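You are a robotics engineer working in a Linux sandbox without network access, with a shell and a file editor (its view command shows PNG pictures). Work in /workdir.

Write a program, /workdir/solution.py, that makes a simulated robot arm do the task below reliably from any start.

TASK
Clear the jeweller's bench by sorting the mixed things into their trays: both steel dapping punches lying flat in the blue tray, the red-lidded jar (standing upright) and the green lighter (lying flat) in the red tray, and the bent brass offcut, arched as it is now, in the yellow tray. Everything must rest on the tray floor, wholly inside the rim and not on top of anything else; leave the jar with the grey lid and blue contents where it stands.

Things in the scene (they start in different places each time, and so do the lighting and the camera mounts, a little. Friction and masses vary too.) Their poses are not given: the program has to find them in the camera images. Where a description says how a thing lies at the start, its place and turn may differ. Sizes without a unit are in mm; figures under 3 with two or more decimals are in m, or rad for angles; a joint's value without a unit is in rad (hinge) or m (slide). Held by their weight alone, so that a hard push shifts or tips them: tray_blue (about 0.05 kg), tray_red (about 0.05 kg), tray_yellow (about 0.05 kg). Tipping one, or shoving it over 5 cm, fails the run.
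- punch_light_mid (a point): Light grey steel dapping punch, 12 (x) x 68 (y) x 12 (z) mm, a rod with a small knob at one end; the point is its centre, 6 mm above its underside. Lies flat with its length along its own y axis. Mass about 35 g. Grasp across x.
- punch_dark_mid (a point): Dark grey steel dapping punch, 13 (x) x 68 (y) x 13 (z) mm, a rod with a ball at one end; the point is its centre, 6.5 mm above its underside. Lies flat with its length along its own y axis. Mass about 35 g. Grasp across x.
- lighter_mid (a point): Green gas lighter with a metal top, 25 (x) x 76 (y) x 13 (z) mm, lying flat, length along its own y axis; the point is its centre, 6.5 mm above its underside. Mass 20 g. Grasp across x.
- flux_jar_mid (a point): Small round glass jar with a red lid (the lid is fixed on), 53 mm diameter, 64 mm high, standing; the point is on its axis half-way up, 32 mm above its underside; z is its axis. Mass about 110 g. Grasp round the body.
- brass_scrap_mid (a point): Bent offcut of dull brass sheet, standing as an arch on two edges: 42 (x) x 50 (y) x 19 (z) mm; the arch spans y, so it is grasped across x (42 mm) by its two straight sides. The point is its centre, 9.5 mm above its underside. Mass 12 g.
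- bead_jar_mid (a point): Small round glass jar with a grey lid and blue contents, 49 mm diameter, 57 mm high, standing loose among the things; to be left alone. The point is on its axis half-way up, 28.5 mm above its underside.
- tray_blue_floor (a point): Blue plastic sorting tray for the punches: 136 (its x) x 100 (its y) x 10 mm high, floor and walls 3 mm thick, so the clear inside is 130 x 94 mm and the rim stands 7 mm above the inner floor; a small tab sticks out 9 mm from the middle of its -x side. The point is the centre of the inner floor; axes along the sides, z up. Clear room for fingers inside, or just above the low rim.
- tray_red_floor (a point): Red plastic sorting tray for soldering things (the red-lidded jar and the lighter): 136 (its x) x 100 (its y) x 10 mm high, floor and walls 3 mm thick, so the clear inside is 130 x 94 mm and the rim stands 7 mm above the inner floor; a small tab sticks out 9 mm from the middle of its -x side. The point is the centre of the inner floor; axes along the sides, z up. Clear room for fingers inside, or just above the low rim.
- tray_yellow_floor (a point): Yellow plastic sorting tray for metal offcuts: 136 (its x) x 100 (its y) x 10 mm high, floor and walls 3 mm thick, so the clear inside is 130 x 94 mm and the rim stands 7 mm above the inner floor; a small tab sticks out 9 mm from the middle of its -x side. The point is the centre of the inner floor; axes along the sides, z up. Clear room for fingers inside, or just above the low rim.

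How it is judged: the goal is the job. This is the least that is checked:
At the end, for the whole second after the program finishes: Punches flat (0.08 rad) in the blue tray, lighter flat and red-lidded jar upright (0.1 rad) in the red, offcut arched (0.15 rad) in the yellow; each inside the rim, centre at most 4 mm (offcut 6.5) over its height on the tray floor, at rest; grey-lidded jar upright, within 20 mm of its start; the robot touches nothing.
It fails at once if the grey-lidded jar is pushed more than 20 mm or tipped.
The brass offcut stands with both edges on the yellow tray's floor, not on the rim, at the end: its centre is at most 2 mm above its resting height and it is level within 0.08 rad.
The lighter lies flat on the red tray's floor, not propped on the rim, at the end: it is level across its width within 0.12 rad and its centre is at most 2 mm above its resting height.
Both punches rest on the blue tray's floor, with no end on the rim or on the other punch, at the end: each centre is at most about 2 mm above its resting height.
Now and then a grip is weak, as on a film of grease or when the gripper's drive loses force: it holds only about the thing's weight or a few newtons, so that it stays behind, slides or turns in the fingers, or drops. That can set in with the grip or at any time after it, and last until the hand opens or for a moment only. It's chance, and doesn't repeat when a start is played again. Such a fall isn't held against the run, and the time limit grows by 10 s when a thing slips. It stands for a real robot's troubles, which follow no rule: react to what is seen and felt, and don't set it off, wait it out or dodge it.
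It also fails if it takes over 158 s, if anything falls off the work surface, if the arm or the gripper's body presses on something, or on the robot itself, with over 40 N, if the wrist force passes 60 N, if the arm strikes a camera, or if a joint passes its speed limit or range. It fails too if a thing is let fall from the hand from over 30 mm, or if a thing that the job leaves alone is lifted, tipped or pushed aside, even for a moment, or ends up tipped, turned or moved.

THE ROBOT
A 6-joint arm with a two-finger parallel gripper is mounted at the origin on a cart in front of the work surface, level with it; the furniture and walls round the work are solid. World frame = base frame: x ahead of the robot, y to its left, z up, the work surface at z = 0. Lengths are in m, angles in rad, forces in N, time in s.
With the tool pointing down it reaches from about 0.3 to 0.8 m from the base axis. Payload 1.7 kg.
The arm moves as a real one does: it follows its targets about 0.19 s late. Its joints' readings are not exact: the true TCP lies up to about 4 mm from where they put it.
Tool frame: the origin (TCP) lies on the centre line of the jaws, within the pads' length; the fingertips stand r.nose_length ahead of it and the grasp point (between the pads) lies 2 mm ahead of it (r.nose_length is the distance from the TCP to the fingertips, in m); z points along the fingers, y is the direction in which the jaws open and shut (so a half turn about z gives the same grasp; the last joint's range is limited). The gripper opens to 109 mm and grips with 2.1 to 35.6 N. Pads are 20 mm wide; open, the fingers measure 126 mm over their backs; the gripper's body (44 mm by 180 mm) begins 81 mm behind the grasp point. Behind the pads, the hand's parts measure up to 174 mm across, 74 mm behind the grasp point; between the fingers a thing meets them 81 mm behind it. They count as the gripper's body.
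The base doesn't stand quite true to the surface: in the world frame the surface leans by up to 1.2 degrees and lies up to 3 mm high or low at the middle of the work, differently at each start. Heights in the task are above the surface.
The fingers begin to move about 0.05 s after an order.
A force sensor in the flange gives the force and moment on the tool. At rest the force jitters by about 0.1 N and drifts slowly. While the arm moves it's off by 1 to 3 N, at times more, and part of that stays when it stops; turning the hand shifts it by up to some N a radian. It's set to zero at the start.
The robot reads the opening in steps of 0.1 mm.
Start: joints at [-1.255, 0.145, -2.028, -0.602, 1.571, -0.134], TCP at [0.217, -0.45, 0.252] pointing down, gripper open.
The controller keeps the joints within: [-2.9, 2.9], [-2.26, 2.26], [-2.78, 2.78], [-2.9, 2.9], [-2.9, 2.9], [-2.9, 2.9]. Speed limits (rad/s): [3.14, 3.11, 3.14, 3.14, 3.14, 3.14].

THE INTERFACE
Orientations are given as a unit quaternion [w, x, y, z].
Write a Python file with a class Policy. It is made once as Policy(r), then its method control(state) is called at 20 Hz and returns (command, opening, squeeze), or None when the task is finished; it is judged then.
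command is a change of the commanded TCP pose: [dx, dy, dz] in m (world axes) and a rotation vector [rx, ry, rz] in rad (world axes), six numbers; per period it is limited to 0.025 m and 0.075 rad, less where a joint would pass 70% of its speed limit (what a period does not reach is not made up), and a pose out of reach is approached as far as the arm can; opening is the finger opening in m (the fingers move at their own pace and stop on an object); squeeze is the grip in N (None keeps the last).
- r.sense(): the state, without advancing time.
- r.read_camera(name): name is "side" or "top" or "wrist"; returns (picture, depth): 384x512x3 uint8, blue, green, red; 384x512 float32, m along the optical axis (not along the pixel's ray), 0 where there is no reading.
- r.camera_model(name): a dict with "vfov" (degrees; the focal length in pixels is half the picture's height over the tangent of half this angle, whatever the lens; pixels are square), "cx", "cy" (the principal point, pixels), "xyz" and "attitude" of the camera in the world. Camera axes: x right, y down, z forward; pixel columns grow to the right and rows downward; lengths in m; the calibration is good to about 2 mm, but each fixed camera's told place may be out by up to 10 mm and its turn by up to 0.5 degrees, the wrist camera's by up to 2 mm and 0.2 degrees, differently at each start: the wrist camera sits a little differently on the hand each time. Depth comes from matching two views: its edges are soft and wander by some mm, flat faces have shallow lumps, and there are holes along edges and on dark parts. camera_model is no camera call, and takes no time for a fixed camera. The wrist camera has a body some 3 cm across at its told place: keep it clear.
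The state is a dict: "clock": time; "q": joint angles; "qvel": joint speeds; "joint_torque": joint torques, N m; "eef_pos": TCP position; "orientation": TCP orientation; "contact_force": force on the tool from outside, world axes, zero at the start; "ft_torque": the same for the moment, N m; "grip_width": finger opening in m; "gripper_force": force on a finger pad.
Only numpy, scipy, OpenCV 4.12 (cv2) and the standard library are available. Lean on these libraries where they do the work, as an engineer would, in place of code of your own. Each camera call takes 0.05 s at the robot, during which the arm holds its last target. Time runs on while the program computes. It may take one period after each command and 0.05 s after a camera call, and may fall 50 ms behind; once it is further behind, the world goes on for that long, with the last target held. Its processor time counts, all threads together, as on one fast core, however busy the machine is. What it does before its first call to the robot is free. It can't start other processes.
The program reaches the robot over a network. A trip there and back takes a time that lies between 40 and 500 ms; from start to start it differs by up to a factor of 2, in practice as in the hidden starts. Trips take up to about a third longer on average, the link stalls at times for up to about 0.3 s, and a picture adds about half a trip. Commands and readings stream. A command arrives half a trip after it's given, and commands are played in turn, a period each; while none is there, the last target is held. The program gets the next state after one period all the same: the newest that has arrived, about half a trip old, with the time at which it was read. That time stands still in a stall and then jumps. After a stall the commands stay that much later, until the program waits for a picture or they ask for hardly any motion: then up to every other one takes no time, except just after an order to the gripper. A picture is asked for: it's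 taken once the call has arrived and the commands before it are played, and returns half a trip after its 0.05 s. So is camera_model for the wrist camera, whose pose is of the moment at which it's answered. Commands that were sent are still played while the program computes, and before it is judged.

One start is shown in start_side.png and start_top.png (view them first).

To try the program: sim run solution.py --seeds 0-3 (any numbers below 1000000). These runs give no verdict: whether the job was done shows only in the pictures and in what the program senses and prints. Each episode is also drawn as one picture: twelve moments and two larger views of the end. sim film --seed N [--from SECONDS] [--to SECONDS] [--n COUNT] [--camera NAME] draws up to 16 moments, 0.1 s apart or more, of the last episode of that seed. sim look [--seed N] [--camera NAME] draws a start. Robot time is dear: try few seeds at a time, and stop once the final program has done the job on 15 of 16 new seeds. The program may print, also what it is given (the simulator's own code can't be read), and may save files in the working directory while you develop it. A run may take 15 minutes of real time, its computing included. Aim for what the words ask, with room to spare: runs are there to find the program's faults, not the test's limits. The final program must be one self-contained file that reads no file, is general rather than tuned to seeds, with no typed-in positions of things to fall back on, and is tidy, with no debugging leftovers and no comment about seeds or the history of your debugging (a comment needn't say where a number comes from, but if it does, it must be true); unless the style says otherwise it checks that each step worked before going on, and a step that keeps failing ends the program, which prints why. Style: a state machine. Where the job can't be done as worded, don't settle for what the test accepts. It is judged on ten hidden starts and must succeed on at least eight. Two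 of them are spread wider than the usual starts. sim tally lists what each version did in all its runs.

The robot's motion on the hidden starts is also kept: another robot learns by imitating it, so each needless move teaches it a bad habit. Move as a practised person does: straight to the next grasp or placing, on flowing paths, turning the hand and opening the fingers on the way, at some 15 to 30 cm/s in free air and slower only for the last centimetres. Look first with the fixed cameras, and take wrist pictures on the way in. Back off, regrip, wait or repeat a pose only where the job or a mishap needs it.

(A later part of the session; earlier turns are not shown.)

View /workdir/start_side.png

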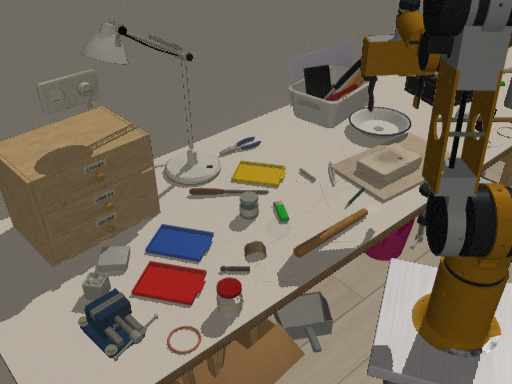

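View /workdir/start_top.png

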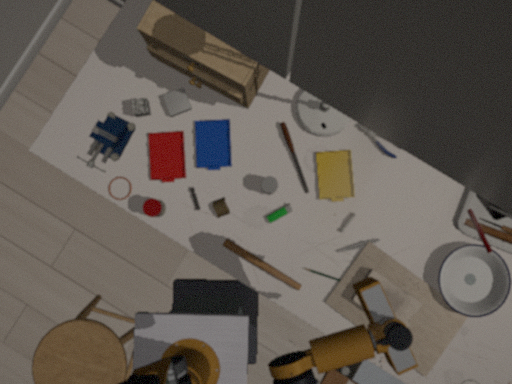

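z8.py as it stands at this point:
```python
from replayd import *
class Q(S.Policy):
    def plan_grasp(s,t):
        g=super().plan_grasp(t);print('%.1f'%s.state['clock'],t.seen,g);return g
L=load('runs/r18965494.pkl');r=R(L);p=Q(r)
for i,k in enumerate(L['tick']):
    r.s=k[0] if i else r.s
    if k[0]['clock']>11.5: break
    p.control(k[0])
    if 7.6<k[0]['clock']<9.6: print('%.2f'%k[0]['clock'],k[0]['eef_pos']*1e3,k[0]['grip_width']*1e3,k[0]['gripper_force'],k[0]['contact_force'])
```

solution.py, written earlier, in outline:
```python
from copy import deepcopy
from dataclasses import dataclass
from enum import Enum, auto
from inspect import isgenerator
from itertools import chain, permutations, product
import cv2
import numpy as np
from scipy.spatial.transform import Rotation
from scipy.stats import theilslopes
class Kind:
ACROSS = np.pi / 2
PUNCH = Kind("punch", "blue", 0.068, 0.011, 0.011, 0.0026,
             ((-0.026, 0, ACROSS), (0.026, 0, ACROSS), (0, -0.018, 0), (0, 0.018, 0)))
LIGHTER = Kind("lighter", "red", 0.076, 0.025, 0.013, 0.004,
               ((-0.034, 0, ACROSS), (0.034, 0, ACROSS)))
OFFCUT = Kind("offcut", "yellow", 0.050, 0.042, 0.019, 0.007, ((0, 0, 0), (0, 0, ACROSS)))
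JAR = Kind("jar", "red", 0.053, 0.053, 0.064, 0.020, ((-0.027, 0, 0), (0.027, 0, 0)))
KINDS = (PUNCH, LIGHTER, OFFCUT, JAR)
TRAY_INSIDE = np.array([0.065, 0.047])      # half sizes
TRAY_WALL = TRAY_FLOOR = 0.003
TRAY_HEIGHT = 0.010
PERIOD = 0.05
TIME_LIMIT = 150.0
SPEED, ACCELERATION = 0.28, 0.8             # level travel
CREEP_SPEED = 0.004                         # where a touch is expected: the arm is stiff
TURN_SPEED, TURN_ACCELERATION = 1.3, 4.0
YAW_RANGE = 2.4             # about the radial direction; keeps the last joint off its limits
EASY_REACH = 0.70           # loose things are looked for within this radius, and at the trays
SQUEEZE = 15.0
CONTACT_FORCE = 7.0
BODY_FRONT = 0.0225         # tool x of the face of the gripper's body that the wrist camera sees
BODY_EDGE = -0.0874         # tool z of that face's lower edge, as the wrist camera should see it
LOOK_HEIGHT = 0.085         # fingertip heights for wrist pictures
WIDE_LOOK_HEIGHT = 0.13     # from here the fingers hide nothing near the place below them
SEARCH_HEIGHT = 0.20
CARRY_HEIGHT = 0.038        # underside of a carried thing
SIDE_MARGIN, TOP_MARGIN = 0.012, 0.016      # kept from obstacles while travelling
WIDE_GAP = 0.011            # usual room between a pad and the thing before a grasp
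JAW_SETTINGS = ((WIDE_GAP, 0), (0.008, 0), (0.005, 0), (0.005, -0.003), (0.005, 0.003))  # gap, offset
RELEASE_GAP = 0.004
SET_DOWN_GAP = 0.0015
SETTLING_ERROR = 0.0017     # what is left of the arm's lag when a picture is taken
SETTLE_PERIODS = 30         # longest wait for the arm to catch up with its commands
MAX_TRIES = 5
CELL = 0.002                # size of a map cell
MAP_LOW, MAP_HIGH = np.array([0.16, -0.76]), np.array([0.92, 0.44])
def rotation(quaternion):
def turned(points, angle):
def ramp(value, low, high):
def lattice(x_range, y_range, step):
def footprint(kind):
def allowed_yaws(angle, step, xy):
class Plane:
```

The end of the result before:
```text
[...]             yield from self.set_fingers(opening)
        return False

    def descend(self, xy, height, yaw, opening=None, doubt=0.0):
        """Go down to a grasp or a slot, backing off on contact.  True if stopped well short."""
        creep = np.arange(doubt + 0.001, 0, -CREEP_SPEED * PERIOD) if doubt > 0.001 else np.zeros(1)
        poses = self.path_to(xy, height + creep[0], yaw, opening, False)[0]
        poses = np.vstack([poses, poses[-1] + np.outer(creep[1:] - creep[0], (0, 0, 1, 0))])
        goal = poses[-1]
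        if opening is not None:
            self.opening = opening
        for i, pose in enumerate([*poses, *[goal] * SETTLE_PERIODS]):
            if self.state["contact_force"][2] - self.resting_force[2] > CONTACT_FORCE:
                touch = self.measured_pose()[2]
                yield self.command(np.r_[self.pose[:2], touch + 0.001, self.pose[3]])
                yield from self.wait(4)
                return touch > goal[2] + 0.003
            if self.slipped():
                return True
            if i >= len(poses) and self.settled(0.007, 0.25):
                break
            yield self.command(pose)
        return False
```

```bash
cd /workdir; sed -n 330,680p solution.py
```

```bash
cd /workdir; sed -n 680,1010p solution.py
```

```bash
cd /workdir; cat tail.py replay.py z3.py; cat solution.py tail.py > dev.py; sim run dev.py --seeds 105; ls -t runs | head -3
```

```text
        flanks = [mean(outer, (-x, x), (side * (y + 0.012),) * 2) for side in (-1, 1)]
        ends = [mean(outer, (side * (x + 0.012), side * (x + 0.024)), (-y, y)) for side in (-1, 1)]
        scores = mean(inner, (-x, x), (-y, y)) - 0.7 * np.maximum(*flanks) - 0.8 * np.maximum(*ends)
        angle, score = angles[scores.argmax(1)], scores.max(1)
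        xy = self.xy[0, 0] + (np.c_[columns, rows] - pad) * CELL
        matches = []
        for _ in range(count):
            i = np.argmax(score)
            matches.append((xy[i], angle[i], score[i]))
            score = np.where(np.all(np.abs(turned(xy - xy[i], -angle[i])) < (length, y + 0.01), 1), -1, score)
        return matches


def white_balanced(picture, bench):
    """Colours scaled so that the bench is a grey of 100."""
    return picture * (100 / np.median(picture[bench][::20], 0)).astype(np.float32)


class TopView:
    """First guesses from the top camera: its depth is too coarse for flat things."""

    def __init__(self, model, picture, depth, tcp):
        camera, zoom = Camera(model), 1.6
        depth, valid = clean_depth(depth)
        picture, depth, valid = (cv2.resize(image, None, fx=zoom, fy=zoom)
                                 for image in (picture, depth, valid.astype(np.float32)))
        rows, columns = np.nonzero((valid > 0.99) & (np.abs(depth - camera.position[2]) < 0.55))
        rays = camera.rays((columns + 0.5) / zoom - 0.5, (rows + 0.5) / zoom - 0.5)
        points = camera.position + rays * depth[rows, columns, None]
        along = np.clip(points[:, :2] @ tcp[:2] / (tcp[:2] @ tcp[:2]), 0, 1)
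        near_arm = np.linalg.norm(points[:, :2] - along[:, None] * tcp[:2], axis=1) < 0.17
        keep = ~(near_arm & (points[:, 2] > 0.09))
        points, picture = points[keep], picture[rows[keep], columns[keep]]
        self.plane = Plane(np.zeros(2), 0.0).refitted(points[::30], (MAP_LOW + MAP_HIGH) / 2, 0.3, 0.005)
        bench = np.abs(points[:, 2] - self.plane.z(points)) < 0.006
        self.patch = Patch(points, white_balanced(picture, bench), self.plane)
        reach = np.linalg.norm(self.patch.xy, axis=-1)
        self.in_reach = (reach > 0.28) & (reach < EASY_REACH) & self.patch.known

    def blob(self, mask, area, opening):
        """Centre and direction of the solid blob nearest in size to the area, or None."""
        disc = cv2.getStructuringElement(cv2.MORPH_ELLIPSE, (int(opening / CELL) | 1,) * 2)
        mask = cv2.morphologyEx(mask.astype(np.uint8), cv2.MORPH_CLOSE, np.ones((7, 7), np.uint8))
        outlines = cv2.findContours(cv2.morphologyEx(mask, cv2.MORPH_OPEN, disc),
                                    cv2.RETR_EXTERNAL, cv2.CHAIN_APPROX_NONE)[0]
        errors = [abs(np.log((cv2.contourArea(o) + 1) * CELL ** 2 / area)) for o in outlines]
        if not errors or min(errors) > 0.8:
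            return None
        centre, (a, b), degrees = cv2.minAreaRect(outlines[np.argmin(errors)])
        return self.patch.xy[0, 0] + np.array(centre) * CELL, np.radians(degrees + 90 * (a < b))

    def tray(self, colour):
        mask = (getattr(self.patch.colours, colour) > 0.5) & (self.patch.height < 0.025)
        found = self.blob(mask, 4 * np.prod(TRAY_INSIDE + TRAY_WALL), 0.05)
        return found and Tray(*found)

    def sightings(self, kind, count):
        patch, colours = self.patch, self.patch.colours
        low = self.in_reach & (patch.height < 0.03)
        if kind is JAR:
            mask = self.in_reach & (colours.red > 0.5) & (np.abs(patch.height - JAR.height) < 0.03)
            found = self.blob(mask, np.pi * JAR.width ** 2 / 4, 0.03)
            return [Sighting(*found, JAR.height)] if found else []
        if kind is LIGHTER:
            matches = patch.bars(colours.green * low, colours.green, 0.050, 0.016, count, 12)
        elif kind is OFFCUT:
            brass = colours.brass * (1 - ramp(colours.brightness, 65, 80))
            matches = [(xy, self.shading_direction(xy), score)
                       for xy, _, score in patch.bars(brass * low, colours.brass, 0.034, 0.034, count, 3)]
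        else:
            light = cv2.GaussianBlur(np.log(colours.brightness), (0, 0), 1.0)
            background = cv2.morphologyEx(light, cv2.MORPH_CLOSE, np.ones((13, 13), np.uint8))
            dark = np.sqrt(ramp(background - light, 0.04, 0.25))
            raised = cv2.dilate(cv2.blur(patch.height, (7, 7)), np.ones((11, 11), np.uint8)) > 0.014
            _, g, r = cv2.split(cv2.blur(patch.bgr, (3, 3)) + 5)
            steel = colours.grey * (1 - 0.5 * ramp(g / r, 1.05, 1.15)) * (1 - 0.3 * raised)
            matches = patch.bars(dark * steel * low, dark, 0.058, 0, count, 24)
        return [Sighting(xy, angle, kind.height, score) for xy, angle, score in matches if score > 0.1]

    def shading_direction(self, xy):
        """The direction in which the brightness changes most round xy: the span of an arch."""
        dy, dx = np.gradient(cv2.GaussianBlur(np.log(self.patch.colours.brightness), (0, 0), 0.8))
        near = np.linalg.norm(self.patch.xy - xy, axis=-1) < 0.0115
        return np.angle(np.sum((dx[near] + 1j * dy[near]) ** 2)) / 2

    def offset_to(self, other):
        """The shift that lays this view's coloured things on those of a wrist patch."""
        def tint(patch):
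            colours = patch.colours
            return np.dstack([colours.red, colours.green + colours.blue, colours.brass])
        reach = 18
        mine = np.zeros((*np.rint((MAP_HIGH - MAP_LOW) / CELL).astype(int)[::-1], 3), np.float32)
        mine[self.patch.window] = tint(self.patch)
        mine = cv2.copyMakeBorder(mine, *[reach] * 4, cv2.BORDER_CONSTANT)
        (x, y), (rows, columns) = other.first, other.known.shape
        template = (tint(other) - 0.4) * other.known[..., None]
        fit = cv2.matchTemplate(mine[y:y + rows + 2 * reach, x:x + columns + 2 * reach],
                                template.astype(np.float32), cv2.TM_CCORR)
        return (reach - np.array(cv2.minMaxLoc(fit)[3])) * CELL


class WristView:
    """One wrist picture, with the hand and what it holds left out of the patch."""

    def __init__(self, camera, picture, depth, state, plane, holding):
        self.tcp, self.opening = state["eef_pos"], state["grip_width"]
        self.tool = rotation(state["orientation"]).as_matrix()
        depth, self.valid = clean_depth(depth)
        self.local = camera.points(depth)
        self.points = self.local @ self.tool.T.astype(np.float32) + self.tcp.astype(np.float32)
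        hidden = camera.hand_mask(self.opening)
        self.between_jaws = ((np.abs(self.local[..., 0]) < 0.055)
                             & (np.abs(self.local[..., 1]) < self.opening / 2 + 0.006))
        if holding:
            hidden[self.between_jaws & (self.points[..., 2] > plane.z(self.tcp) + 0.02)] = 1
        self.scene = self.valid & (cv2.dilate(hidden, np.ones((7, 7), np.uint8)) == 0)
        points, pixels = self.points[::3, ::3], picture[::3, ::3]
        plain = self.scene[::3, ::3] & (pixels.min(-1) > 0.6 * pixels.max(-1))
        self.plane = plane.refitted(points[plain], self.tcp[:2], 0.06, 0.0012)
        bench = plain & (np.abs(points[..., 2] - self.plane.z(points)) < 0.01)
        white = np.median(pixels[bench], 0) if bench.any() else np.full(3, 100)
        self.bgr = picture * (100 / white).astype(np.float32)
        self.patch = None

    def make_patch(self):
        self.patch = Patch(self.points[self.scene], self.bgr[self.scene], self.plane)

    def evidence(self, kind):
        patch, colours = self.patch, self.patch.colours
        if kind is JAR:
            return colours.red * patch.between(0.052, 0.09)
        if kind is OFFCUT:
            return colours.brass * patch.between(0.0085, 0.04)
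        if kind is PUNCH:
            return colours.grey * patch.between(0.0075, 0.028)
        near_green = cv2.dilate(cv2.blur(colours.green, (5, 5)), np.ones((23, 23), np.uint8))
        return np.maximum(colours.green, colours.grey * near_green) * patch.between(0.009, 0.04)

    def sightings(self, kind, count):
        evidence = self.evidence(kind)
        gaps = cv2.morphologyEx((~self.patch.known).astype(np.uint8), cv2.MORPH_OPEN, np.ones((5, 5)))
        length, width, turns = {PUNCH: (0.058, 0, 24), LIGHTER: (0.066, 0.016, 18),
                                OFFCUT: (0.030, 0.030, 3), JAR: (0.034, 0.034, 1)}[kind]
        around = evidence
        if kind is PUNCH:       # a longer bar may go on lower down, or out of sight
            around = np.maximum(self.patch.colours.grey * self.patch.between(0.004, 0.035), 0.4 * gaps)
        matches = self.patch.bars(evidence, around, length, width, count, turns)
        found = [self.measured(kind, evidence, *match) for match in matches if match[2] > 0.35]
        return [seen for seen in found if seen]

    def measured(self, kind, evidence, xy, angle, score):
        """A rough match made exact from the cells that belong to it, or None if they are too few."""
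        cells, heights = self.patch.xy[evidence > 0.5], self.patch.height[evidence > 0.5]
        half = np.array([kind.length, kind.width]) / 2
        for slack in (0.007, 0.004):
            own = np.all(np.abs(turned(cells - xy, -angle)) < half + slack, 1)
            if own.sum() < 20:
                return None
            points, height = cells[own] - xy, heights[own]
            if kind is OFFCUT:      # its length runs where the arch bends most
                x, y = points.T
                terms = np.c_[x * x, x * y, y * y, x, y, np.ones(len(x))]
                fit = np.linalg.lstsq(terms, height, rcond=None)[0]
                direction = np.linalg.eigh([[fit[0], fit[1] / 2], [fit[1] / 2, fit[2]]])[1][:, 0]
            else:
                direction = np.linalg.eigh(np.cov(points.T))[1][:, 1]
            angle = np.arctan2(direction[1], direction[0])
            local = turned(points, -angle)
            middle = np.percentile(local, (2, 98), axis=0).mean(0)
            xy = xy + turned(middle, angle)
        local -= middle
        core = np.all(np.abs(local) < np.maximum(half * 0.7, CELL), 1)
        if core.sum() < 6:
            core[:] = True
        x, y = local[core].T
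        terms = [np.ones(len(x)), x, y] + [x * x] * (kind is OFFCUT)
        top, pitch, roll = np.linalg.lstsq(np.transpose(terms), height[core], rcond=None)[0][:3]
        return Sighting(xy, angle, top, score, pitch, 0.0 if kind is PUNCH else roll)

    def is_bare(self, thing):
        """Whether the place where a thing should be is in plain sight and holds no such thing."""
        place = thing.distance(self.patch.xy) <= 0
        return self.patch.shows(thing.seen.xy, 0.04) and self.evidence(thing.kind)[place].mean() < 0.15

    def refit_tray(self, colour, tray):
        """Lay the tray's outline on as much of its rim as shows."""
        patch = self.patch
        rim = patch.xy[(getattr(patch.colours, colour) > 0.5) & (np.abs(patch.height - 0.009) < 0.003)]
        xy, angle = tray.xy, tray.angle
        for tolerance in (0.025, 0.012, 0.006, 0.004, 0.003):
            local = turned(rim - xy, -angle)
            outside = np.abs(local) - (TRAY_INSIDE + TRAY_WALL / 2)
            axis, error = outside.argmax(1), outside.max(1)
            on_tab = (axis == 0) & (np.abs(local[:, 1]) < 0.022)
            use = (np.abs(error) < tolerance) & ~on_tab
            if use.sum() < 60:
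                return
            normal = (np.eye(2)[axis] * np.sign(local))[use]
            lever = (local[use, 0] * normal[:, 1] - local[use, 1] * normal[:, 0]) / 0.05
            jacobian = np.c_[normal, lever]
            step = np.linalg.solve(jacobian.T @ jacobian + 5 * np.eye(3), jacobian.T @ error[use])
            xy, angle = xy + turned(step[:2], angle), angle + step[2] / 0.05
        tray.xy, tray.angle = xy, angle

    def floor_height(self, colour, xy):
        """Height of a tray's floor round xy."""
        near = self.scene & (np.abs(self.points[..., :2] - xy.astype(np.float32)).max(-1) < 0.05)
        points = self.points[near][getattr(Colours(self.bgr[near]), colour) > 0.5]
        height = points[:, 2] - self.plane.z(points)
        height = height[np.abs(height - TRAY_FLOOR) < 0.003]
        return np.median(height) if len(height) > 200 else TRAY_FLOOR

    def between_fingers(self, kind):
        """The thing that lies between the fingers, or None."""
        strip = self.valid & self.between_jaws & (np.abs(self.local[..., 1]) < 0.27 * kind.width)
        local, points, colours = self.local[strip], self.points[strip], Colours(self.bgr[strip])
        height = points[:, 2] - self.plane.z(points)
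        colour = {PUNCH: colours.grey, LIGHTER: np.maximum(colours.green, colours.grey),
                  OFFCUT: colours.brass, JAR: colours.red}[kind]
        own = (colour > 0.5) & (height > TRAY_HEIGHT + 0.001) & (local[:, 2] > -0.06) & (local[:, 2] < 0.04)
        bins = np.rint(local[own, 0] / CELL)
        values, counts = np.unique(bins, return_counts=True)
        x = values[counts >= 4] * CELL
        z = np.array([np.median(height[own][bins == value]) for value in values[counts >= 4]])
        if len(x) < 0.3 * kind.length / CELL:
            return None
        pitch, level = theilslopes(z, x, method="joint")[:2]
        on_top = np.abs(z - level - pitch * x) < (0.012 if kind is OFFCUT else 0.004)
        if on_top.sum() < 0.3 * kind.length / CELL:
            return None
        x, z = x[on_top], z[on_top]
        if kind is OFFCUT:
            middle, top, pitch = x[z > z.max() - 0.004].mean(), z.max(), 0.0
        else:               # the end towards the camera shows best
            middle = x.max() - kind.length / 2 * np.cos(np.arctan(pitch))
            top = level + pitch * middle
        ahead = self.tool[:2, 0]
        return Sighting(self.tcp[:2] + middle * ahead, np.arctan2(ahead[1], ahead[0]), top, pitch=pitch)


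# ------------------------------------------------------------------------------------ planning


def hand_points(openings, load=None):
    """Points on the underside of the hand and of its load: x, y, height above the fingertips."""
    parts = [(lattice((-0.026, 0.026), (-0.094, 0.094), 0.012), 0.086),     # body
             (lattice((0.03, 0.092), (-0.025, 0.025), 0.012), 0.140)]       # camera
    for opening, side in product(openings, (-1, 1)):
        for thickness, height in ((0.009, 0.0), (0.014, 0.018)):
            span = (side * opening / 2, side * (opening / 2 + thickness))
            parts.append((lattice((-0.010, 0.010), span, 0.005), height))
    if load is not None:
        parts.append((footprint(load.kind) + (load.ahead, 0), -load.hang))
    return np.vstack([np.c_[points, np.full(len(points), height)] for points, height in parts])


class Relief:
    """Heights of all that stands on the bench."""

    def __init__(self, top_patch):
        size = np.rint((MAP_HIGH - MAP_LOW) / CELL).astype(int)
        self.height = np.zeros(size[::-1], np.float32)
        height = cv2.medianBlur(top_patch.height, 3)
        self.height[top_patch.window] = np.where(height > 0.014, height, 0)

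    def shift(self, offset):
        self.height = np.roll(self.height, np.rint(offset / CELL).astype(int), (1, 0))

    def merge(self, patch):
        """Take over a wrist patch, except that furniture, which it sees only in part, stays."""
        old, new = self.height[patch.window], cv2.medianBlur(patch.height, 3)
        replace = patch.known & ((old < 0.1) | (new > old))
        old[replace] = np.where(new > 0.002, new, 0)[replace]

    def cells_under(self, thing, margin):
        xy = thing.seen.xy + lattice((-0.06, 0.06), (-0.06, 0.06), CELL * 0.7)
        return self.cells(xy[thing.distance(xy) <= margin])

    def remove(self, thing):
        self.height[self.cells_under(thing, 0.005)] = 0

    def add(self, thing):
        cells = self.cells_under(thing, 0)
        self.height[cells] = np.maximum(self.height[cells], thing.seen.top)

    def add_rim(self, tray):
        half = TRAY_INSIDE + TRAY_WALL
        local = lattice((-half[0], half[0]), (-half[1], half[1]), CELL * 0.7)
        cells = self.cells(tray.xy + turned(local[np.any(np.abs(local) > TRAY_INSIDE, 1)], tray.angle))
        self.height[cells] = np.maximum(self.height[cells], TRAY_HEIGHT)

    def cells(self, xy):
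        index = np.rint((xy - MAP_LOW) / CELL).astype(int)
        rows, columns = self.height.shape
        return np.clip(index[..., 1], 0, rows - 1), np.clip(index[..., 0], 0, columns - 1)

    def widened(self, margin):
        disc = cv2.getStructuringElement(cv2.MORPH_ELLIPSE, (2 * round(margin / CELL) + 1,) * 2)
        return cv2.dilate(self.height, disc)

    def lowest_tips(self, heights, hand, xy, yaw):
        """For each pose, the fingertip height at which the hand would meet the given heights."""
        points = xy[:, None] + turned(hand[:, :2], yaw[:, None])
        return np.max(heights[self.cells(points)] - hand[:, 2], 1)


def glide(duration, ease):
    """Progress from 0 to 1 at each period, with a smooth start and stop."""
    count = max(int(np.ceil(duration / PERIOD)), 2)
    t = (np.arange(count) + 0.5) * duration / count
    speed = np.sin(np.pi / 2 * np.minimum(np.minimum(t, duration - t) / ease, 1)) ** 2
    return np.cumsum(speed) / speed.sum()


def level_glide(distance, turn):
    cruise = max(distance / SPEED, turn / TURN_SPEED)
    ease = max(min(np.sqrt(distance / ACCELERATION), SPEED / ACCELERATION),
               min(np.sqrt(turn / TURN_ACCELERATION), TURN_SPEED / TURN_ACCELERATION), 0.1)
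    return glide(max(cruise, ease) + ease, ease)


def upright_glide(distance, at_least=0.0):
    ease = min(np.sqrt(distance / ACCELERATION), SPEED / ACCELERATION) + 0.04
    return glide(max(max(distance / SPEED, ease) + ease, at_least), max(ease, at_least / 2))


def landing_glide(distance):
    """A brisk start and a long, slow end."""
    count = int(np.ceil((0.5 + 5 * distance) / PERIOD))
    t = (np.arange(count) + 0.5) / count
    speed = t ** 1.5 * (1 - t) ** 3
    return np.cumsum(speed) / speed.sum()


def delayed(progress, delay, count):
    return np.r_[np.zeros(delay), progress, np.ones(count)][:count]


def plan_path(relief, plane, hand, start, goal, waypoint, lift):
    """A rise, a level move and a descent, overlapped as far as the obstacles allow.

    Poses are fingertip (x, y, z, yaw).  The path bends round tall things where that is shorter
    than climbing over them.  A waypoint is raised if it lacks room, and the hand rises at least
    by the lift before it moves off.  Returns the pose for each period and the z at which the hand
    is clear of what stands round the start.
    """
    heights = np.maximum(relief.widened(SIDE_MARGIN), TRAY_HEIGHT)
    chord, turn = goal[:2] - start[:2], goal[3] - start[3]
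    distance = np.linalg.norm(chord)
    options = []
    for bow in (0, 0.12, -0.12, 0.24, -0.24, 0.36, -0.36) if distance > 0.08 else (0,):
```

```text
    for bow in (0, 0.12, -0.12, 0.24, -0.24, 0.36, -0.36) if distance > 0.08 else (0,):
        length = distance * (1 + 8 / 3 * bow ** 2)
        s = np.r_[0, level_glide(length, abs(turn))]
        xy = start[:2] + np.outer(s, chord) + np.outer(4 * bow * s * (1 - s), turned(chord, ACROSS))
        floor = plane.z(xy) + TOP_MARGIN + relief.lowest_tips(heights, hand, xy, start[3] + s * turn)
        climb = max(floor.max() - max(start[2], goal[2]), 0)
        reach = np.linalg.norm(xy, axis=1)
        if bow == 0 or 0.32 < reach.min() and reach.max() < EASY_REACH:
            options.append((length + 2 * climb, s, xy, floor))
        if climb == 0:
            break
    _, s, xy, floor = min(options, key=lambda option: option[0])
    sweep, clear = distance + 0.04 * abs(turn), floor[0] - TOP_MARGIN + 0.003
    end_z = max(goal[2], floor[-1]) if waypoint else goal[2]
    if sweep < 0.015:
        floor = np.minimum(floor, max(start[2], end_z))
    peak = max(start[2] + lift, end_z, floor.max())
    leaving = np.where(s * sweep > 0.002, np.maximum(floor, start[2] + lift), -1) - 1e-4
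    arriving = np.where((1 - s) * sweep > 0.002, floor, -1) - 1e-4

    up = upright_glide(peak - start[2])
    down = upright_glide(peak - end_z, 0.7 * len(s) * PERIOD) if waypoint else landing_glide(peak - end_z)
    count = len(up) + len(s) + len(down)
    rise = start[2] + (peak - start[2]) * delayed(up, 0, count)
    for wait in range(len(up) + 1):
        step = np.clip(np.arange(count) + 1 - wait, 0, len(s) - 1)
        if np.all(rise >= leaving[step]):
            break
    arrival = wait + len(s) - 1
    for hold in range(max(arrival - len(down), 0), arrival + 1):
        fall = (peak - end_z) * delayed(down, hold, count)
        if np.all(peak - fall >= arriving[step]):
            break
    poses = np.c_[xy[step], rise - fall, start[3] + s[step] * turn]
    moving = np.flatnonzero(np.abs(poses - poses[-1]).max(1) > 1e-6)
    return poses[:moving[-1] + 2] if len(moving) else poses[-1:], clear


@dataclass
class Load:
    """How a thing sits in the hand."""
    kind: Kind
    ahead: float            # of its middle, along tool x
    hang: float             # of its lowest point below the fingertips
    width: float = 0.0      # finger opening when it was gripped


@dataclass
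class Grasp:
    xy: np.ndarray
    yaw: float
    tip: float              # fingertip height
    opening: float
    load: Load
    doubt: float            # the last part of the way down, where the fingers may meet something


@dataclass
class Slot:
    place: tuple            # in the tray: x, y, direction of the thing's length
    sighting: Sighting      # how the thing will lie
    xy: np.ndarray          # of the hand
    yaw: float
    cost: float
    fits: bool              # the thing, the fingers and the hand's body all have room
    blocked: bool           # the hand's body would strike something


def shifted_slots(kind):
    shifts = product((-0.018, -0.009, 0, 0.009, 0.018), (-0.013, 0, 0.013))
    return [(x + dx, y + dy, angle) for (dx, dy), (x, y, angle) in product(shifts, kind.slots)]


def all_slots(kind):
    angles = {angle for _, _, angle in kind.slots}
    grid = lattice((-0.045, 0.045), (-0.03, 0.03), 0.0076)
    return [*kind.slots, *((x, y, angle) for (x, y), angle in product(grid, angles))]


class SlotPlanner:
    """Weighs places in one tray against the rim, what lies there and the furniture round it."""

    def __init__(self, tray, relief):
        self.tray, self.relief = tray, relief
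        self.levels = [relief.widened(margin) for margin in (0, SIDE_MARGIN / 2, SIDE_MARGIN + CELL)]

    def room(self, load, xy, yaw, others):
        """The least room round the load and the opened fingers, for each pose of the hand."""
        hand = hand_points([load.kind.width + 2 * RELEASE_GAP], load)
        heights = hand[:, 2] + load.hang + TRAY_FLOOR
        shape, heights = hand[heights < 0.075, :2], heights[heights < 0.075]
        allowance = 0.004 * (heights > TRAY_FLOOR + 1e-6)       # the fingers need less than the load
        points = xy[:, None] + turned(shape, yaw[:, None])
        low = heights < TRAY_HEIGHT + 0.004
        room = np.min(self.tray.room(points[:, low]) + allowance[low], 1)
        for other in others:
            low = heights < other.seen.top + 0.004
            room = np.minimum(room, np.min(other.distance(points[:, low]) + allowance[low], 1))
        return room

    def ranked(self, load, pose, places, others):
        """The places as slots, each with its best yaw, cheapest first."""
        kind, tray = load.kind, self.tray
        table = np.array(places, float)
        spots = tray.xy + turned(table[:, :2], tray.angle)
        yaws = [allowed_yaws(pose[3], np.pi / 8, spot) if kind is JAR
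                else allowed_yaws(tray.angle + angle, np.pi, spot) for spot, angle in zip(spots, table[:, 2])]
        index, yaw = np.repeat(np.arange(len(places)), [len(y) for y in yaws]), np.concatenate(yaws)
        xy = spots[index] - turned((load.ahead, 0), yaw)
        room = self.room(load, xy, yaw, others)
        body, tip = hand_points([]), TRAY_FLOOR + load.hang
        blocked, close, near = (self.relief.lowest_tips(heights, body, xy, yaw) > tip
                                for heights in self.levels)
        unusual = np.linalg.norm((table[:, None] - kind.slots)[..., :2], axis=-1).min(1)[index]
        fits = (room > 0.004) & ~close
        cost = (np.abs(yaw - pose[3]) + 0.3 * np.abs(yaw - np.arctan2(xy[:, 1], xy[:, 0]))
                + 4 * np.linalg.norm(xy - pose[:2], axis=1) + 30 * unusual
                + 400 * np.maximum(0.008 - room, 0) + 1.5 * near + 10 * ~fits + 20 * blocked)
        order = np.argsort(cost)
        order = order[np.sort(np.unique(index[order], return_index=True)[1])]
        return [Slot(places[index[i]], Sighting(spots[index[i]], yaw[i], TRAY_FLOOR + kind.height),
                     xy[i], yaw[i], cost[i], fits[i], blocked[i]) for i in order]

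    def has_room(self, kind, others):
        load, pose = Load(kind, 0, kind.tip), np.r_[self.tray.xy, 0, self.tray.angle]
        return any(self.ranked(load, pose, places, others)[0].fits
                   for places in (kind.slots, all_slots(kind)))


# ------------------------------------------------------------------------------------ policy


class State(Enum):
    SURVEY = auto()
    CHOOSE = auto()
    SEARCH = auto()
    APPROACH = auto()
    GRASP = auto()
    CARRY = auto()
    LOWER = auto()
    RELEASE = auto()
    RECOVER = auto()
    WITHDRAW = auto()


class Policy:
    def __init__(self, r):
        self.r = r
        self.state = r.sense()
        self.opening = self.state["grip_width"]
        self.things = [Thing(PUNCH, "first punch"), Thing(PUNCH, "second punch"),
                       Thing(LIGHTER, "lighter"), Thing(OFFCUT, "offcut"), Thing(JAR, "jar")]
        self.top = self.camera = self.view = None
        self.trays = self.relief = self.plane = None
        self.slopes = []                # of the bench in each wrist picture
        self.target = self.grasp = self.load = self.slot = self.last_held = None
        self.pose = np.zeros(4)         # commanded fingertip x, y, z, yaw
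        self.hand = None                # commanded orientation
        self.velocity = np.zeros(4)     # change of pose in the last period
        self.resting_force = np.zeros(3)
        self.chores = iter(())          # picture work, done a piece per period
        self.trouble = None
        self.steps = self.run()

    def control(self, state):
        self.state = state
        next(self.chores, None)
        command = next(self.steps, None)
        return None if command is None else (command, self.opening, SQUEEZE)

    def run(self):
        """The state machine.  A handler returns the next state; those that move yield commands."""
        handlers = {State.SURVEY: self.survey, State.CHOOSE: self.choose, State.SEARCH: self.search,
                    State.APPROACH: self.approach, State.GRASP: self.take, State.CARRY: self.carry,
                    State.LOWER: self.lower, State.RELEASE: self.release,
                    State.RECOVER: self.recover, State.WITHDRAW: self.withdraw}
        state = State.SURVEY
        while state is not None:
            outcome = handlers[state]()
            state = (yield from outcome) if isgenerator(outcome) else outcome
        print(f"Stopped: {self.trouble}." if self.trouble else "Done: all five things are in their trays.")

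    def report(self, text):
        self.target.status = text
        print(f"{self.state['clock']:5.1f} s  {self.target.name}: {text}")

    # ---- states

    def survey(self):
        """Guess everything from the top camera and calibrate the wrist camera."""
        self.top = TopView(self.r.camera_model("top"), *self.r.read_camera("top"), self.state["eef_pos"])
        picture, depth = self.r.read_camera("wrist")
        model = self.r.camera_model("wrist")
        self.state = self.r.sense()
        self.camera = WristCamera(model, self.state, picture, depth)
        self.plane = self.top.plane
        self.relief = Relief(self.top.patch)
        self.synchronise()
        self.trays = {colour: self.top.tray(colour) for colour in ("blue", "red", "yellow")}
        for colour, tray in self.trays.items():
            if tray is None:
                self.trouble = f"the {colour} tray is not in the top picture"
                return None
        for kind in KINDS:
            things = [thing for thing in self.things if thing.kind is kind]
            for thing, seen in zip(things, self.top.sightings(kind, len(things))):
                thing.seen = seen
        return State.CHOOSE

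    def choose(self):
        """Take the first thing of the order with the least empty travel."""
        left = [thing for thing in self.things if not thing.done]
        hopeful = [thing for thing in left if thing.tries < MAX_TRIES]
        if not hopeful or self.state["clock"] > TIME_LIMIT:
            self.trouble = "; ".join(f"no time was left for the {thing.name}" if thing in hopeful
                                     else f"gave up on the {thing.name} ({thing.status})" for thing in left)
            return State.WITHDRAW
        located = [thing for thing in hopeful if thing.seen]
        if not located:
            self.target = hopeful[0]
            return State.SEARCH

        def cost(order):
            stops = [self.pose[:2]] + [self.trays[thing.kind.tray].xy for thing in order]
            travel = sum(np.linalg.norm(thing.seen.xy - stop) for thing, stop in zip(order, stops))
            kinds = [thing.kind for thing in order]
            jar_in_the_way = JAR in kinds and LIGHTER in kinds[kinds.index(JAR):]
            doubtful = not order[0].confirmed and order[0].seen.score < 0.8
            return travel + 0.3 * jar_in_the_way + 0.5 * doubtful
        self.target = min(permutations(located), key=cost)[0]
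        return State.APPROACH

    def search(self):
        """Look for a lost thing from higher up: here first, then before each tray."""
        here = self.pose[:2] * min(0.52 / np.linalg.norm(self.pose[:2]), 1)
        places = [here] + sorted(
            (tray.xy * (1 - 0.14 / np.linalg.norm(tray.xy)) for tray in self.trays.values()),
            key=lambda xy: np.linalg.norm(xy - self.pose[:2]))
        self.report("searching")
        for xy in places:
            yield from self.move(xy, SEARCH_HEIGHT, np.arctan2(xy[1], xy[0]))
            yield from self.look()
            if self.target.seen:
                return State.CHOOSE
        self.report("not found")
        self.target.tries = MAX_TRIES
        return State.CHOOSE

    def approach(self):
        """Come over the thing with the fingers ready, and see exactly how it lies."""
        thing = self.target
        if thing.tries >= MAX_TRIES or self.state["clock"] > TIME_LIMIT:
            return State.CHOOSE
        thing.tries += 1
        grasp = self.plan_grasp(thing)
        unsure = self.view is None or thing.tries > 1
        height = max(WIDE_LOOK_HEIGHT if unsure else LOOK_HEIGHT, thing.seen.top + 0.035)
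        expected = thing.seen
        yield from self.move(thing.seen.xy, height, grasp.yaw, thing.kind.width + 2 * WIDE_GAP)
        yield from self.look()
        if thing.seen is None or thing.seen is expected:
            self.report("not where it was expected")
            thing.seen, thing.confirmed = None, False
            return State.SEARCH if thing.tries > 1 else State.CHOOSE
        if thing.done:
            self.report("already rests in its tray")
            return State.CHOOSE
        if np.linalg.norm(thing.seen.xy - self.pose[:2]) > 0.08:
            return State.APPROACH
        self.grasp = self.plan_grasp(thing)
        return State.GRASP

    def take(self):
        """Go down, close the fingers, and check that they stopped on the thing."""
        thing, grasp = self.target, self.grasp
        blocked = yield from self.descend(grasp.xy, grasp.tip, grasp.yaw, grasp.opening, grasp.doubt)
        if blocked:
            self.report("the fingers met something on the way down")
            return State.CHOOSE
        yield from self.set_fingers(0.0)
        if not 0.8 * thing.kind.width < self.state["grip_width"] < thing.kind.width + 0.006:
            self.report(f"the fingers closed to {self.state['grip_width'] * 1000:.0f} mm")
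            yield from self.set_fingers(grasp.opening)
            return State.CHOOSE
        self.load = grasp.load
        self.load.width = self.state["grip_width"]
        self.load.hang += self.measured_pose()[2] - self.plane.z(self.pose) - grasp.tip
        self.relief.remove(thing)
        return State.CARRY

    def carry(self):
        """Bring the thing over its slot, and see the tray and how the thing sits in the hand."""
        load = self.load
        slot = self.plan_slot(self.target, load, self.pose)
        height = max(CARRY_HEIGHT + load.hang, load.kind.height + 0.003)
        if (yield from self.move(slot.xy, height, slot.yaw)):
            return State.RECOVER
        yield from self.look()
        if self.slipped():
            return State.RECOVER
        seen = self.view.between_fingers(load.kind)
        if seen:
            self.update_load(seen)
        self.slot = self.plan_slot(self.target, load, self.pose, slot)
        if self.slot.blocked:
            self.trouble = f"the hand has no room to set the {self.target.name} down in its tray"
            return None
        return State.LOWER

    def lower(self):
        """Set the thing down on the tray's floor."""
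        slot = self.slot
        floor = self.view.floor_height(self.load.kind.tray, slot.xy)
        yield from self.descend(slot.xy, floor + max(self.load.hang, 0.001) + SET_DOWN_GAP, slot.yaw)
        return State.RECOVER if self.slipped() else State.RELEASE

    def release(self):
        """Open the fingers and check that the thing rests on the tray's floor."""
        thing, kind = self.target, self.target.kind
        self.opening = max(self.load.width, kind.width) + 2 * RELEASE_GAP
        expected = Sighting(self.pose[:2] + turned((self.load.ahead, 0), self.pose[3]),
                            self.pose[3], TRAY_FLOOR + kind.height)
        self.load = None
        yield from self.wait(4)
        seen = self.wrist_view().between_fingers(kind)
        self.synchronise()
        yield from self.set_fingers(self.opening)
        thing.seen = seen or expected
        thing.done = seen is not None and self.trays[kind.tray].holds(kind, seen)
        self.relief.add(thing)
        self.report("placed" if thing.done else "does not seem to rest on the tray's floor")
```

```text

import pickle as _pk, time as _tm
_Base=Policy
class _R:
    def __init__(s,r,log): s.r=r;s.log=log;s.nose_length=r.nose_length
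    def sense(s): return s.r.sense()
    def camera_model(s,n):
        m=s.r.camera_model(n);_pk.dump(('model',(n,m)),s.log['f']);return m
    def read_camera(s,n):
        a=s.r.sense();p=s.r.read_camera(n);_pk.dump(('pic',(n,p,a,s.r.sense(),s.log.get('st'))),s.log['f']);s.log['f'].flush();return p
class Policy(_Base):
    def __init__(s,r):
        s.log={'models':{},'pics':[],'ticks':[],'f':open('/workdir/runs/r%d.pkl'%(int(_tm.time()*1000)%10**8),'wb')};print(s.log['f'].name[9:]);super().__init__(_R(r,s.log))
        for n in ('choose','search','approach','take','carry','lower','release','recover','withdraw'):
            def mk(n,f):
                def g():
                    s.log['st']=(n,s.target.name if s.target else None);o=f();return (yield from o) if isgenerator(o) else o
                return g
            setattr(s,n,mk(n,getattr(s,n)))
    def note(s,*a): print('      .',*a)
    def update_load(s,seen):
        l=s.load;h0=l.hang;a0=l.ahead
        s.note('w %.1f hang %.1f | seen hang %.1f ahead %.1f/%.1f pitch %.3f'%(l.width*1e3,h0*1e3,1e3*(s.measured_pose()[2]-s.plane.z(s.pose)-seen.top+l.kind.height),1e3*turned(seen.xy-s.view.tcp[:2],-s.pose[3])[0],a0*1e3,seen.pitch))
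        super().update_load(seen)
    def report(s,t):
        th=s.target
        if th.seen is not None and ('placed' in t or 'seem' in t):
            tr=s.trays[th.kind.tray];q=th.seen
            t+=' top %.1f pitch %.3f room %.1f'%((q.top-th.kind.height-.003)*1e3,q.pitch,1e3*tr.room(q.xy+turned(footprint(th.kind),q.angle)).min())
        super().report(t)
    def control(s,st):
        t=_tm.process_time()
        try: o=super().control(st)
        except Exception:
            import traceback;print(traceback.format_exc());o=None
        _pk.dump(('tick',(st,getattr(s,'pose',np.zeros(4)).copy(),s.opening,s.log.get('st'),_tm.process_time()-t,None if o is None else o[0],s.plane.z(s.pose) if s.plane else 0)),s.log['f']);s.log['f'].flush()
        return o
from lg import *
import solution as S
np.set_printoptions(suppress=True,linewidth=250,precision=1)
cv2.setNumThreads(1)
from t1 import draw
class R:
    nose_length=.014
    def __init__(s,L): s.L=L;s.i=0;s.s=L['tick'][0][0]
    def sense(s): return s.s
    def camera_model(s,n): return s.L['model'][n]
    def read_camera(s,n): p=s.L['pic'][s.i];s.i+=1;s.s=p[3];return p[1]
tiles=[]
class P(S.Policy):
    def update_things(s,view,kind):
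        raw=view.sightings(kind,3);old=[t.seen for t in s.things];super().update_things(view,kind)
        if any(o is not t.seen for o,t in zip(old,s.things)) or kind is s.target.kind:
          print('%.1f'%s.state['clock'],kind.name,[((q.xy*1e3).round().tolist(),round(float(q.score),2),round(q.top*1e3,1)) for q in raw],'->',[(t.name[:3],None if t.seen is None else (t.seen.xy*1e3).round().tolist(),'%d%d'%(t.confirmed,t.done)) for t in s.things if t.kind is kind])
    def look(s):
        yield from super().look()
        im=draw(s.view.patch,[(t.kind,t.seen) for t in s.things if t.seen],s.trays.values());o=np.zeros((340,320,3),np.uint8);im=im[:340,:320];o[:im.shape[0],:im.shape[1]]=im
        cv2.putText(o,'%.1f'%s.state['clock'],(0,335),0,.5,(255,255,255));tiles.append(o)
if __name__=='__main__':
  L=load(sys.argv[1]);r=R(L);p=P(r)
  for i,k in enumerate(L['tick']):
    if k[0]['clock']>float(sys.argv[2]): break
    r.s=k[0] if i else r.s
    try:
        if p.control(k[0]) is None: break
    except IndexError: break
    if i==0: print([(t.name,None if t.seen is None else (t.seen.xy*1e3,round(float(t.seen.score),2))) for t in p.things])
  tiles+=[tiles[0]*0]*(-len(tiles)%6)
  cv2.imwrite(sys.argv[3] if len(sys.argv)>3 else 'm.png',np.vstack([np.hstack(tiles[i:i+6]) for i in range(0,len(tiles),6)]))
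from lg import *
import solution as S
cv2.setNumThreads(1)
for f in sys.argv[1:]:
  L=load(f);n,p,a,b,st=L['pic'][1];cam=S.WristCamera(L['model']['wrist'],b,*p);pl=S.Plane(np.zeros(2),0)
  v=S.TopView(L['model']['top'],*L['pic'][0][1],b['eef_pos']);print(f,[(k.name[0],(q.xy*1e3).round().astype(int).tolist(),round(float(q.score),2)) for k in (S.PUNCH,S.OFFCUT) for q in v.sightings(k,3)])
  R={}
  for n,p,a,b,st in L['pic'][2:18]:
    if st[0]=='release': continue
    w=S.WristView(cam,*p,b,pl,st[0]=='carry');pl=w.plane;w.make_patch()
    for k in S.KINDS:
        for q in w.sightings(k,3):
            key=next((c for c in R if c[0]==k.name and np.hypot(c[1]-q.xy[0]*1e3,c[2]-q.xy[1]*1e3)<15),(k.name,round(q.xy[0]*1e3),round(q.xy[1]*1e3)))
            R.setdefault(key,[]).append('%.2f/%.0f'%(q.score,q.top*1e3))
  for k in sorted(R):
    if k[0] in('punch','offcut'): print('   ',k,*R[k])
seed 105: ran (34.73 s, 0.11 s of it while the program computed)
  peaks (forces smoothed over 0.04 s; joint_speed as a share of its limit): {'wrist_N': 6.78, 'joint_speed': 0.4}
  printed:
    runs/r19836313.pkl
          . w 37.9 hang 6.3 | seen hang 5.7 ahead -2.0/-0.0 pitch 0.000
      6.9 s  offcut: placed top 0.1 pitch 0.000 room 25.0
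          . w 10.4 hang 3.3 | seen hang 4.0 ahead -2.0/-0.0 pitch 0.013
     13.5 s  first punch: placed top -0.6 pitch 0.007 room 23.8
          . w 23.9 hang 4.3 | seen hang 4.2 ahead 0.0/-0.0 pitch -0.006
     20.1 s  lighter: placed top 0.0 pitch -0.005 room 8.6
          . w 49.4 hang 19.9 | seen hang 20.2 ahead -0.5/0.0 pitch -0.008
     26.8 s  jar: placed top -0.2 pitch -0.001 room 10.8
     26.8 s  second punch: searching
     33.3 s  second punch: not found
    Stopped: gave up on the second punch (not found).
seed 105 drawn, picture: /workdir/pics/film_62_105.png
1 run
r19836313.pkl
r18965494.pkl
r18965080.pkl
```

```bash
cd /workdir; export OMP_NUM_THREADS=1 OPENBLAS_NUM_THREADS=1; python replay.py runs/r19836313.pkl 40 m.png | grep -v -e '^[0-9.]* \(jar\|lighter\|offcut\)'; python z3.py runs/r19836313.pkl
```

View /workdir/m.png

```text
[('first punch', (array([ 450., -138.]), 0.72)), ('second punch', (array([ 274., -370.]), 0.61)), ('lighter', (array([444.,  96.]), 0.89)), ('offcut', (array([ 396., -232.]), 0.84)), ('jar', (array([451., -30.]), 1.0))]
2.4 punch [([444.0, -152.0], 0.98, np.float64(10.1)), ([486.0, -269.0], 0.7, np.float64(11.4))] -> [('fir', [444.0, -152.0], '10'), ('sec', None, '00')]
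  6.9 s  offcut: placed
8.9 punch [([445.0, -151.0], 0.94, np.float64(10.2)), ([485.0, -269.0], 0.61, np.float64(11.3))] -> [('fir', [445.0, -151.0], '10'), ('sec', None, '00')]
 13.5 s  first punch: placed
 20.1 s  lighter: placed
 26.8 s  jar: placed
 26.8 s  second punch: searching
29.2 punch [([608.0, -82.0], 1.0, np.float64(12.6)), ([586.0, 231.0], 0.42, np.float64(17.6)), ([553.0, 115.0], 0.36, np.float64(13.6))] -> [('fir', [608.0, -82.0], '11'), ('sec', None, '00')]
30.3 punch [([608.0, -81.0], 1.0, np.float64(12.9)), ([584.0, 231.0], 0.42, np.float64(18.3)), ([561.0, 115.0], 0.38, np.float64(15.1))] -> [('fir', [608.0, -81.0], '11'), ('sec', None, '00')]
31.5 punch [([608.0, -82.0], 0.68, np.float64(13.2)), ([486.0, -269.0], 0.55, np.float64(10.7)), ([552.0, 112.0], 0.38, np.float64(14.4))] -> [('fir', [608.0, -82.0], '11'), ('sec', None, '00')]
33.3 punch [([486.0, -270.0], 0.69, np.float64(11.4)), ([278.0, -455.0], 0.4, np.float64(8.9)), ([265.0, -448.0], 0.39, np.float64(8.9))] -> [('fir', [608.0, -82.0], '11'), ('sec', None, '00')]
 33.3 s  second punch: not found
Stopped: gave up on the second punch (not found).
runs/r19836313.pkl [('p', [450, -138], 0.72), ('p', [274, -370], 0.61), ('p', [502, -274], 0.61), ('o', [396, -232], 0.84), ('o', [360, -96], 0.35), ('o', [248, -264], 0.31)]
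    ('offcut', 270, -247) 0.37/22
    ('offcut', 283, -221) 0.36/23
    ('offcut', 307, -182) 0.40/25 0.39/24
    ('offcut', 340, -109) 0.37/26
    ('offcut', 353, -98) 0.36/26
    ('offcut', 390, -244) 0.93/19
    ('offcut', 508, -390) 0.95/22
    ('punch', 278, -455) 0.40/9 0.39/9
    ('punch', 444, -152) 0.98/10 0.94/10
    ('punch', 466, 100) 0.41/12
    ('punch', 486, -269) 0.70/11 0.65/11 0.61/11 0.55/11 0.69/11
    ('punch', 560, 114) 0.40/15 0.36/14 0.38/15 0.38/14
    ('punch', 586, 231) 0.42/18 0.42/18
    ('punch', 607, -82) 0.76/13 1.00/13 1.00/13 0.68/13
    ('punch', 685, 197) 0.43/16
```

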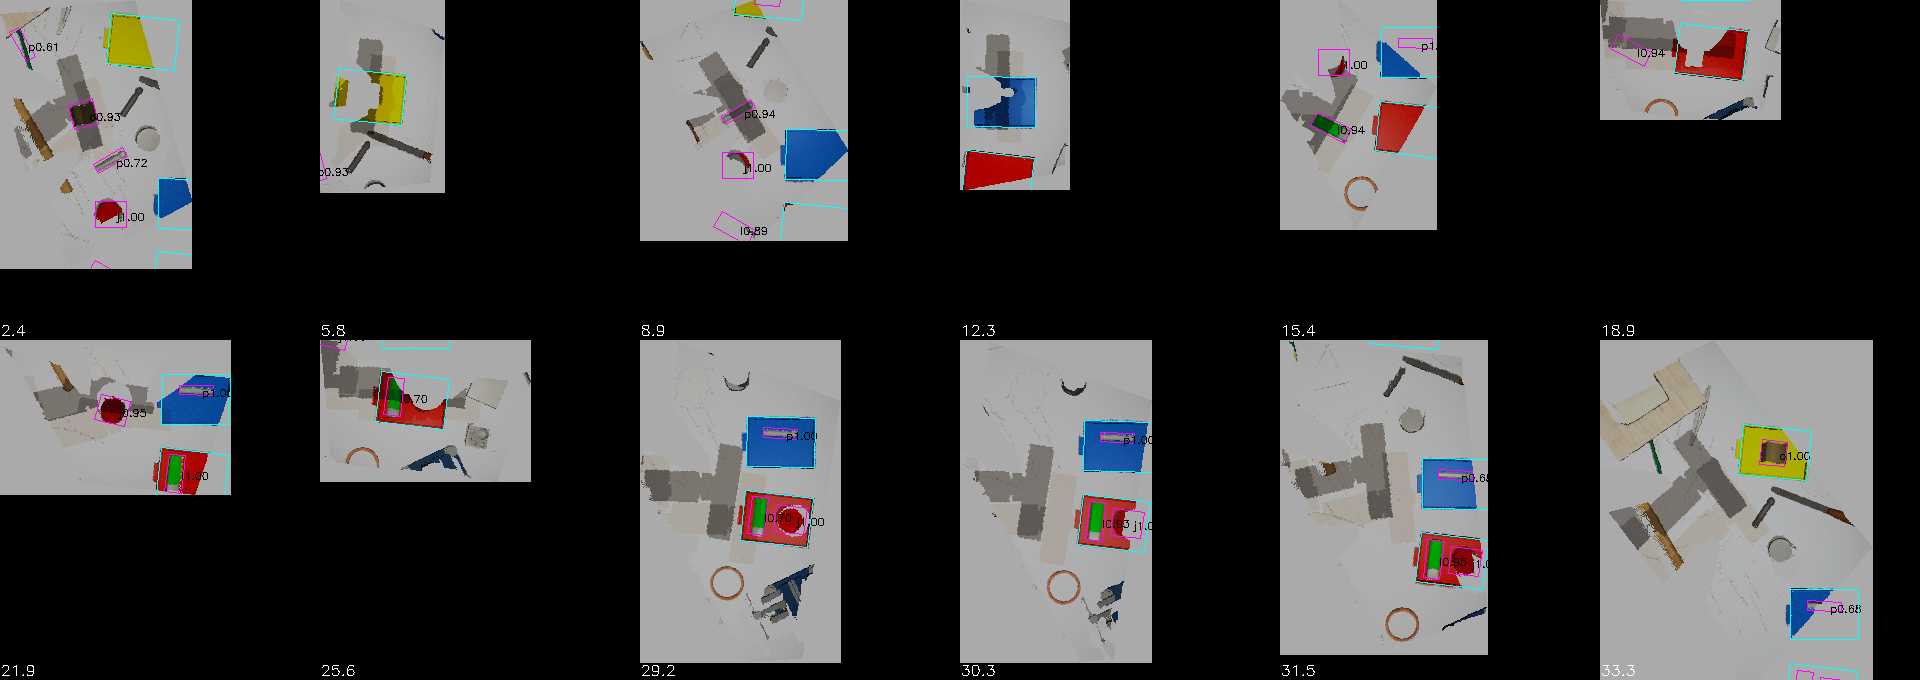

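```bash
cd /workdir; export OMP_NUM_THREADS=1 OPENBLAS_NUM_THREADS=1; ls runs | wc -l; du -sh runs; nproc; cat lg.py | head -30
cat > z8.py <<'E'
from lg import *
import solution as S, pickle
from multiprocessing import Pool
cv2.setNumThreads(1)
def one(f):
  try:
    L=load(f);n,p,a,b,st=L['pic'][1];cam=S.WristCamera(L['model']['wrist'],b,*p);pl=S.Plane(np.zeros(2),0)
    out=[]
    for n,p,a,b,st in L['pic'][2:16]:
      if st[0]=='release': continue
      w=S.WristView(cam,*p,b,pl,st[0]=='carry');pl=w.plane
      out.append((f,st,w.points[w.scene].astype(np.float32),w.bgr[w.scene].astype(np.float16),pl))
    return out
  except Exception as e: return []
if __name__=='__main__':
  import glob
  for f in sorted(glob.glob('runs/*.pkl')):
    L=load(f)
    try: print(f,len(L['pic']),np.round(L['model']['top']['xyz'],4))
    except Exception as e: print(f,e)
E
python z8.py
```

```text
5
150M	runs
1
from util import *
import sys
def load(f):
    o={'pic':[],'tick':[],'model':[]};h=open(f,'rb')
    while True:
        try: k,v=pickle.load(h);o[k].append(v)
        except Exception: break
    o['model']=dict(o['model']);return o
def plot(f):
    L=load(f);T=L['tick'];t=np.array([k[0]['clock'] for k in T]);p=np.array([k[0]['eef_pos'] for k in T]);h=p[:,2]-.014-np.array([k[6] for k in T])
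    sp=np.r_[0,0,np.linalg.norm(p[2:]-p[:-2],axis=1)/np.maximum(t[2:]-t[:-2],1e-3)]
    W=1900;im=np.full((1150,W,3),255,np.uint8);X=(t/t[-1]*(W-20)+10)
    def ln(y,y0,sc,c): cv2.polylines(im,[np.c_[X,y0-y*sc].astype(np.int32)],False,c,1,16)
    for y0,n in((200,'height/opening 1px=1mm'),(380,'speed 0.3=150px'),(480,'Fz,grip force'),(600,'q6')): cv2.line(im,(0,y0),(W,y0),(180,180,180));cv2.putText(im,n,(5,y0-80),0,.4,(0,0,0))
    for s in range(int(t[-1])+1): x=int(s/t[-1]*(W-20)+10);cv2.line(im,(x,0),(x,680),(235,235,235));cv2.putText(im,str(s),(x,690),0,.35,(0,0,0))
    ln(h,200,1000,(200,0,0));ln(np.array([k[0]['grip_width'] for k in T]),200,1000,(0,150,0));ln(sp,380,500,(0,0,200))
    ln(np.array([k[0]['contact_force'][2] for k in T]),480,4,(200,0,0));ln(np.array([k[0]['gripper_force'] for k in T]),480,4,(0,150,0));ln(np.array([k[0]['q'][5] for k in T]),600,35,(0,0,0))
    q=np.c_[900-p[:,1]*1100,1350-p[:,0]*900].astype(np.int32)
    for i in range(len(q)-1): cv2.line(im,tuple(q[i]),tuple(q[i+1]),(0,0,255) if T[i][3] and T[i][3][0]=='carry' else (200,100,0),1,16)
    print('cpu',[(round(k[0]['clock'],1),round(k[4],2)) for k in T if k[4]>.05])
    return im
if __name__=='__main__': cv2.imwrite('m.png',plot(sys.argv[1]))
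runs/r18965080.pkl 26 [ 0.4419 -0.2057  1.3706]
runs/r18965195.pkl 23 [ 0.3889 -0.1761  1.3587]
runs/r18965494.pkl 23 [ 0.4011 -0.1791  1.3939]
runs/r18966064.pkl 21 [ 0.4031 -0.2225  1.3568]
runs/r19836313.pkl 18 [ 0.4272 -0.1649  1.3832]
```

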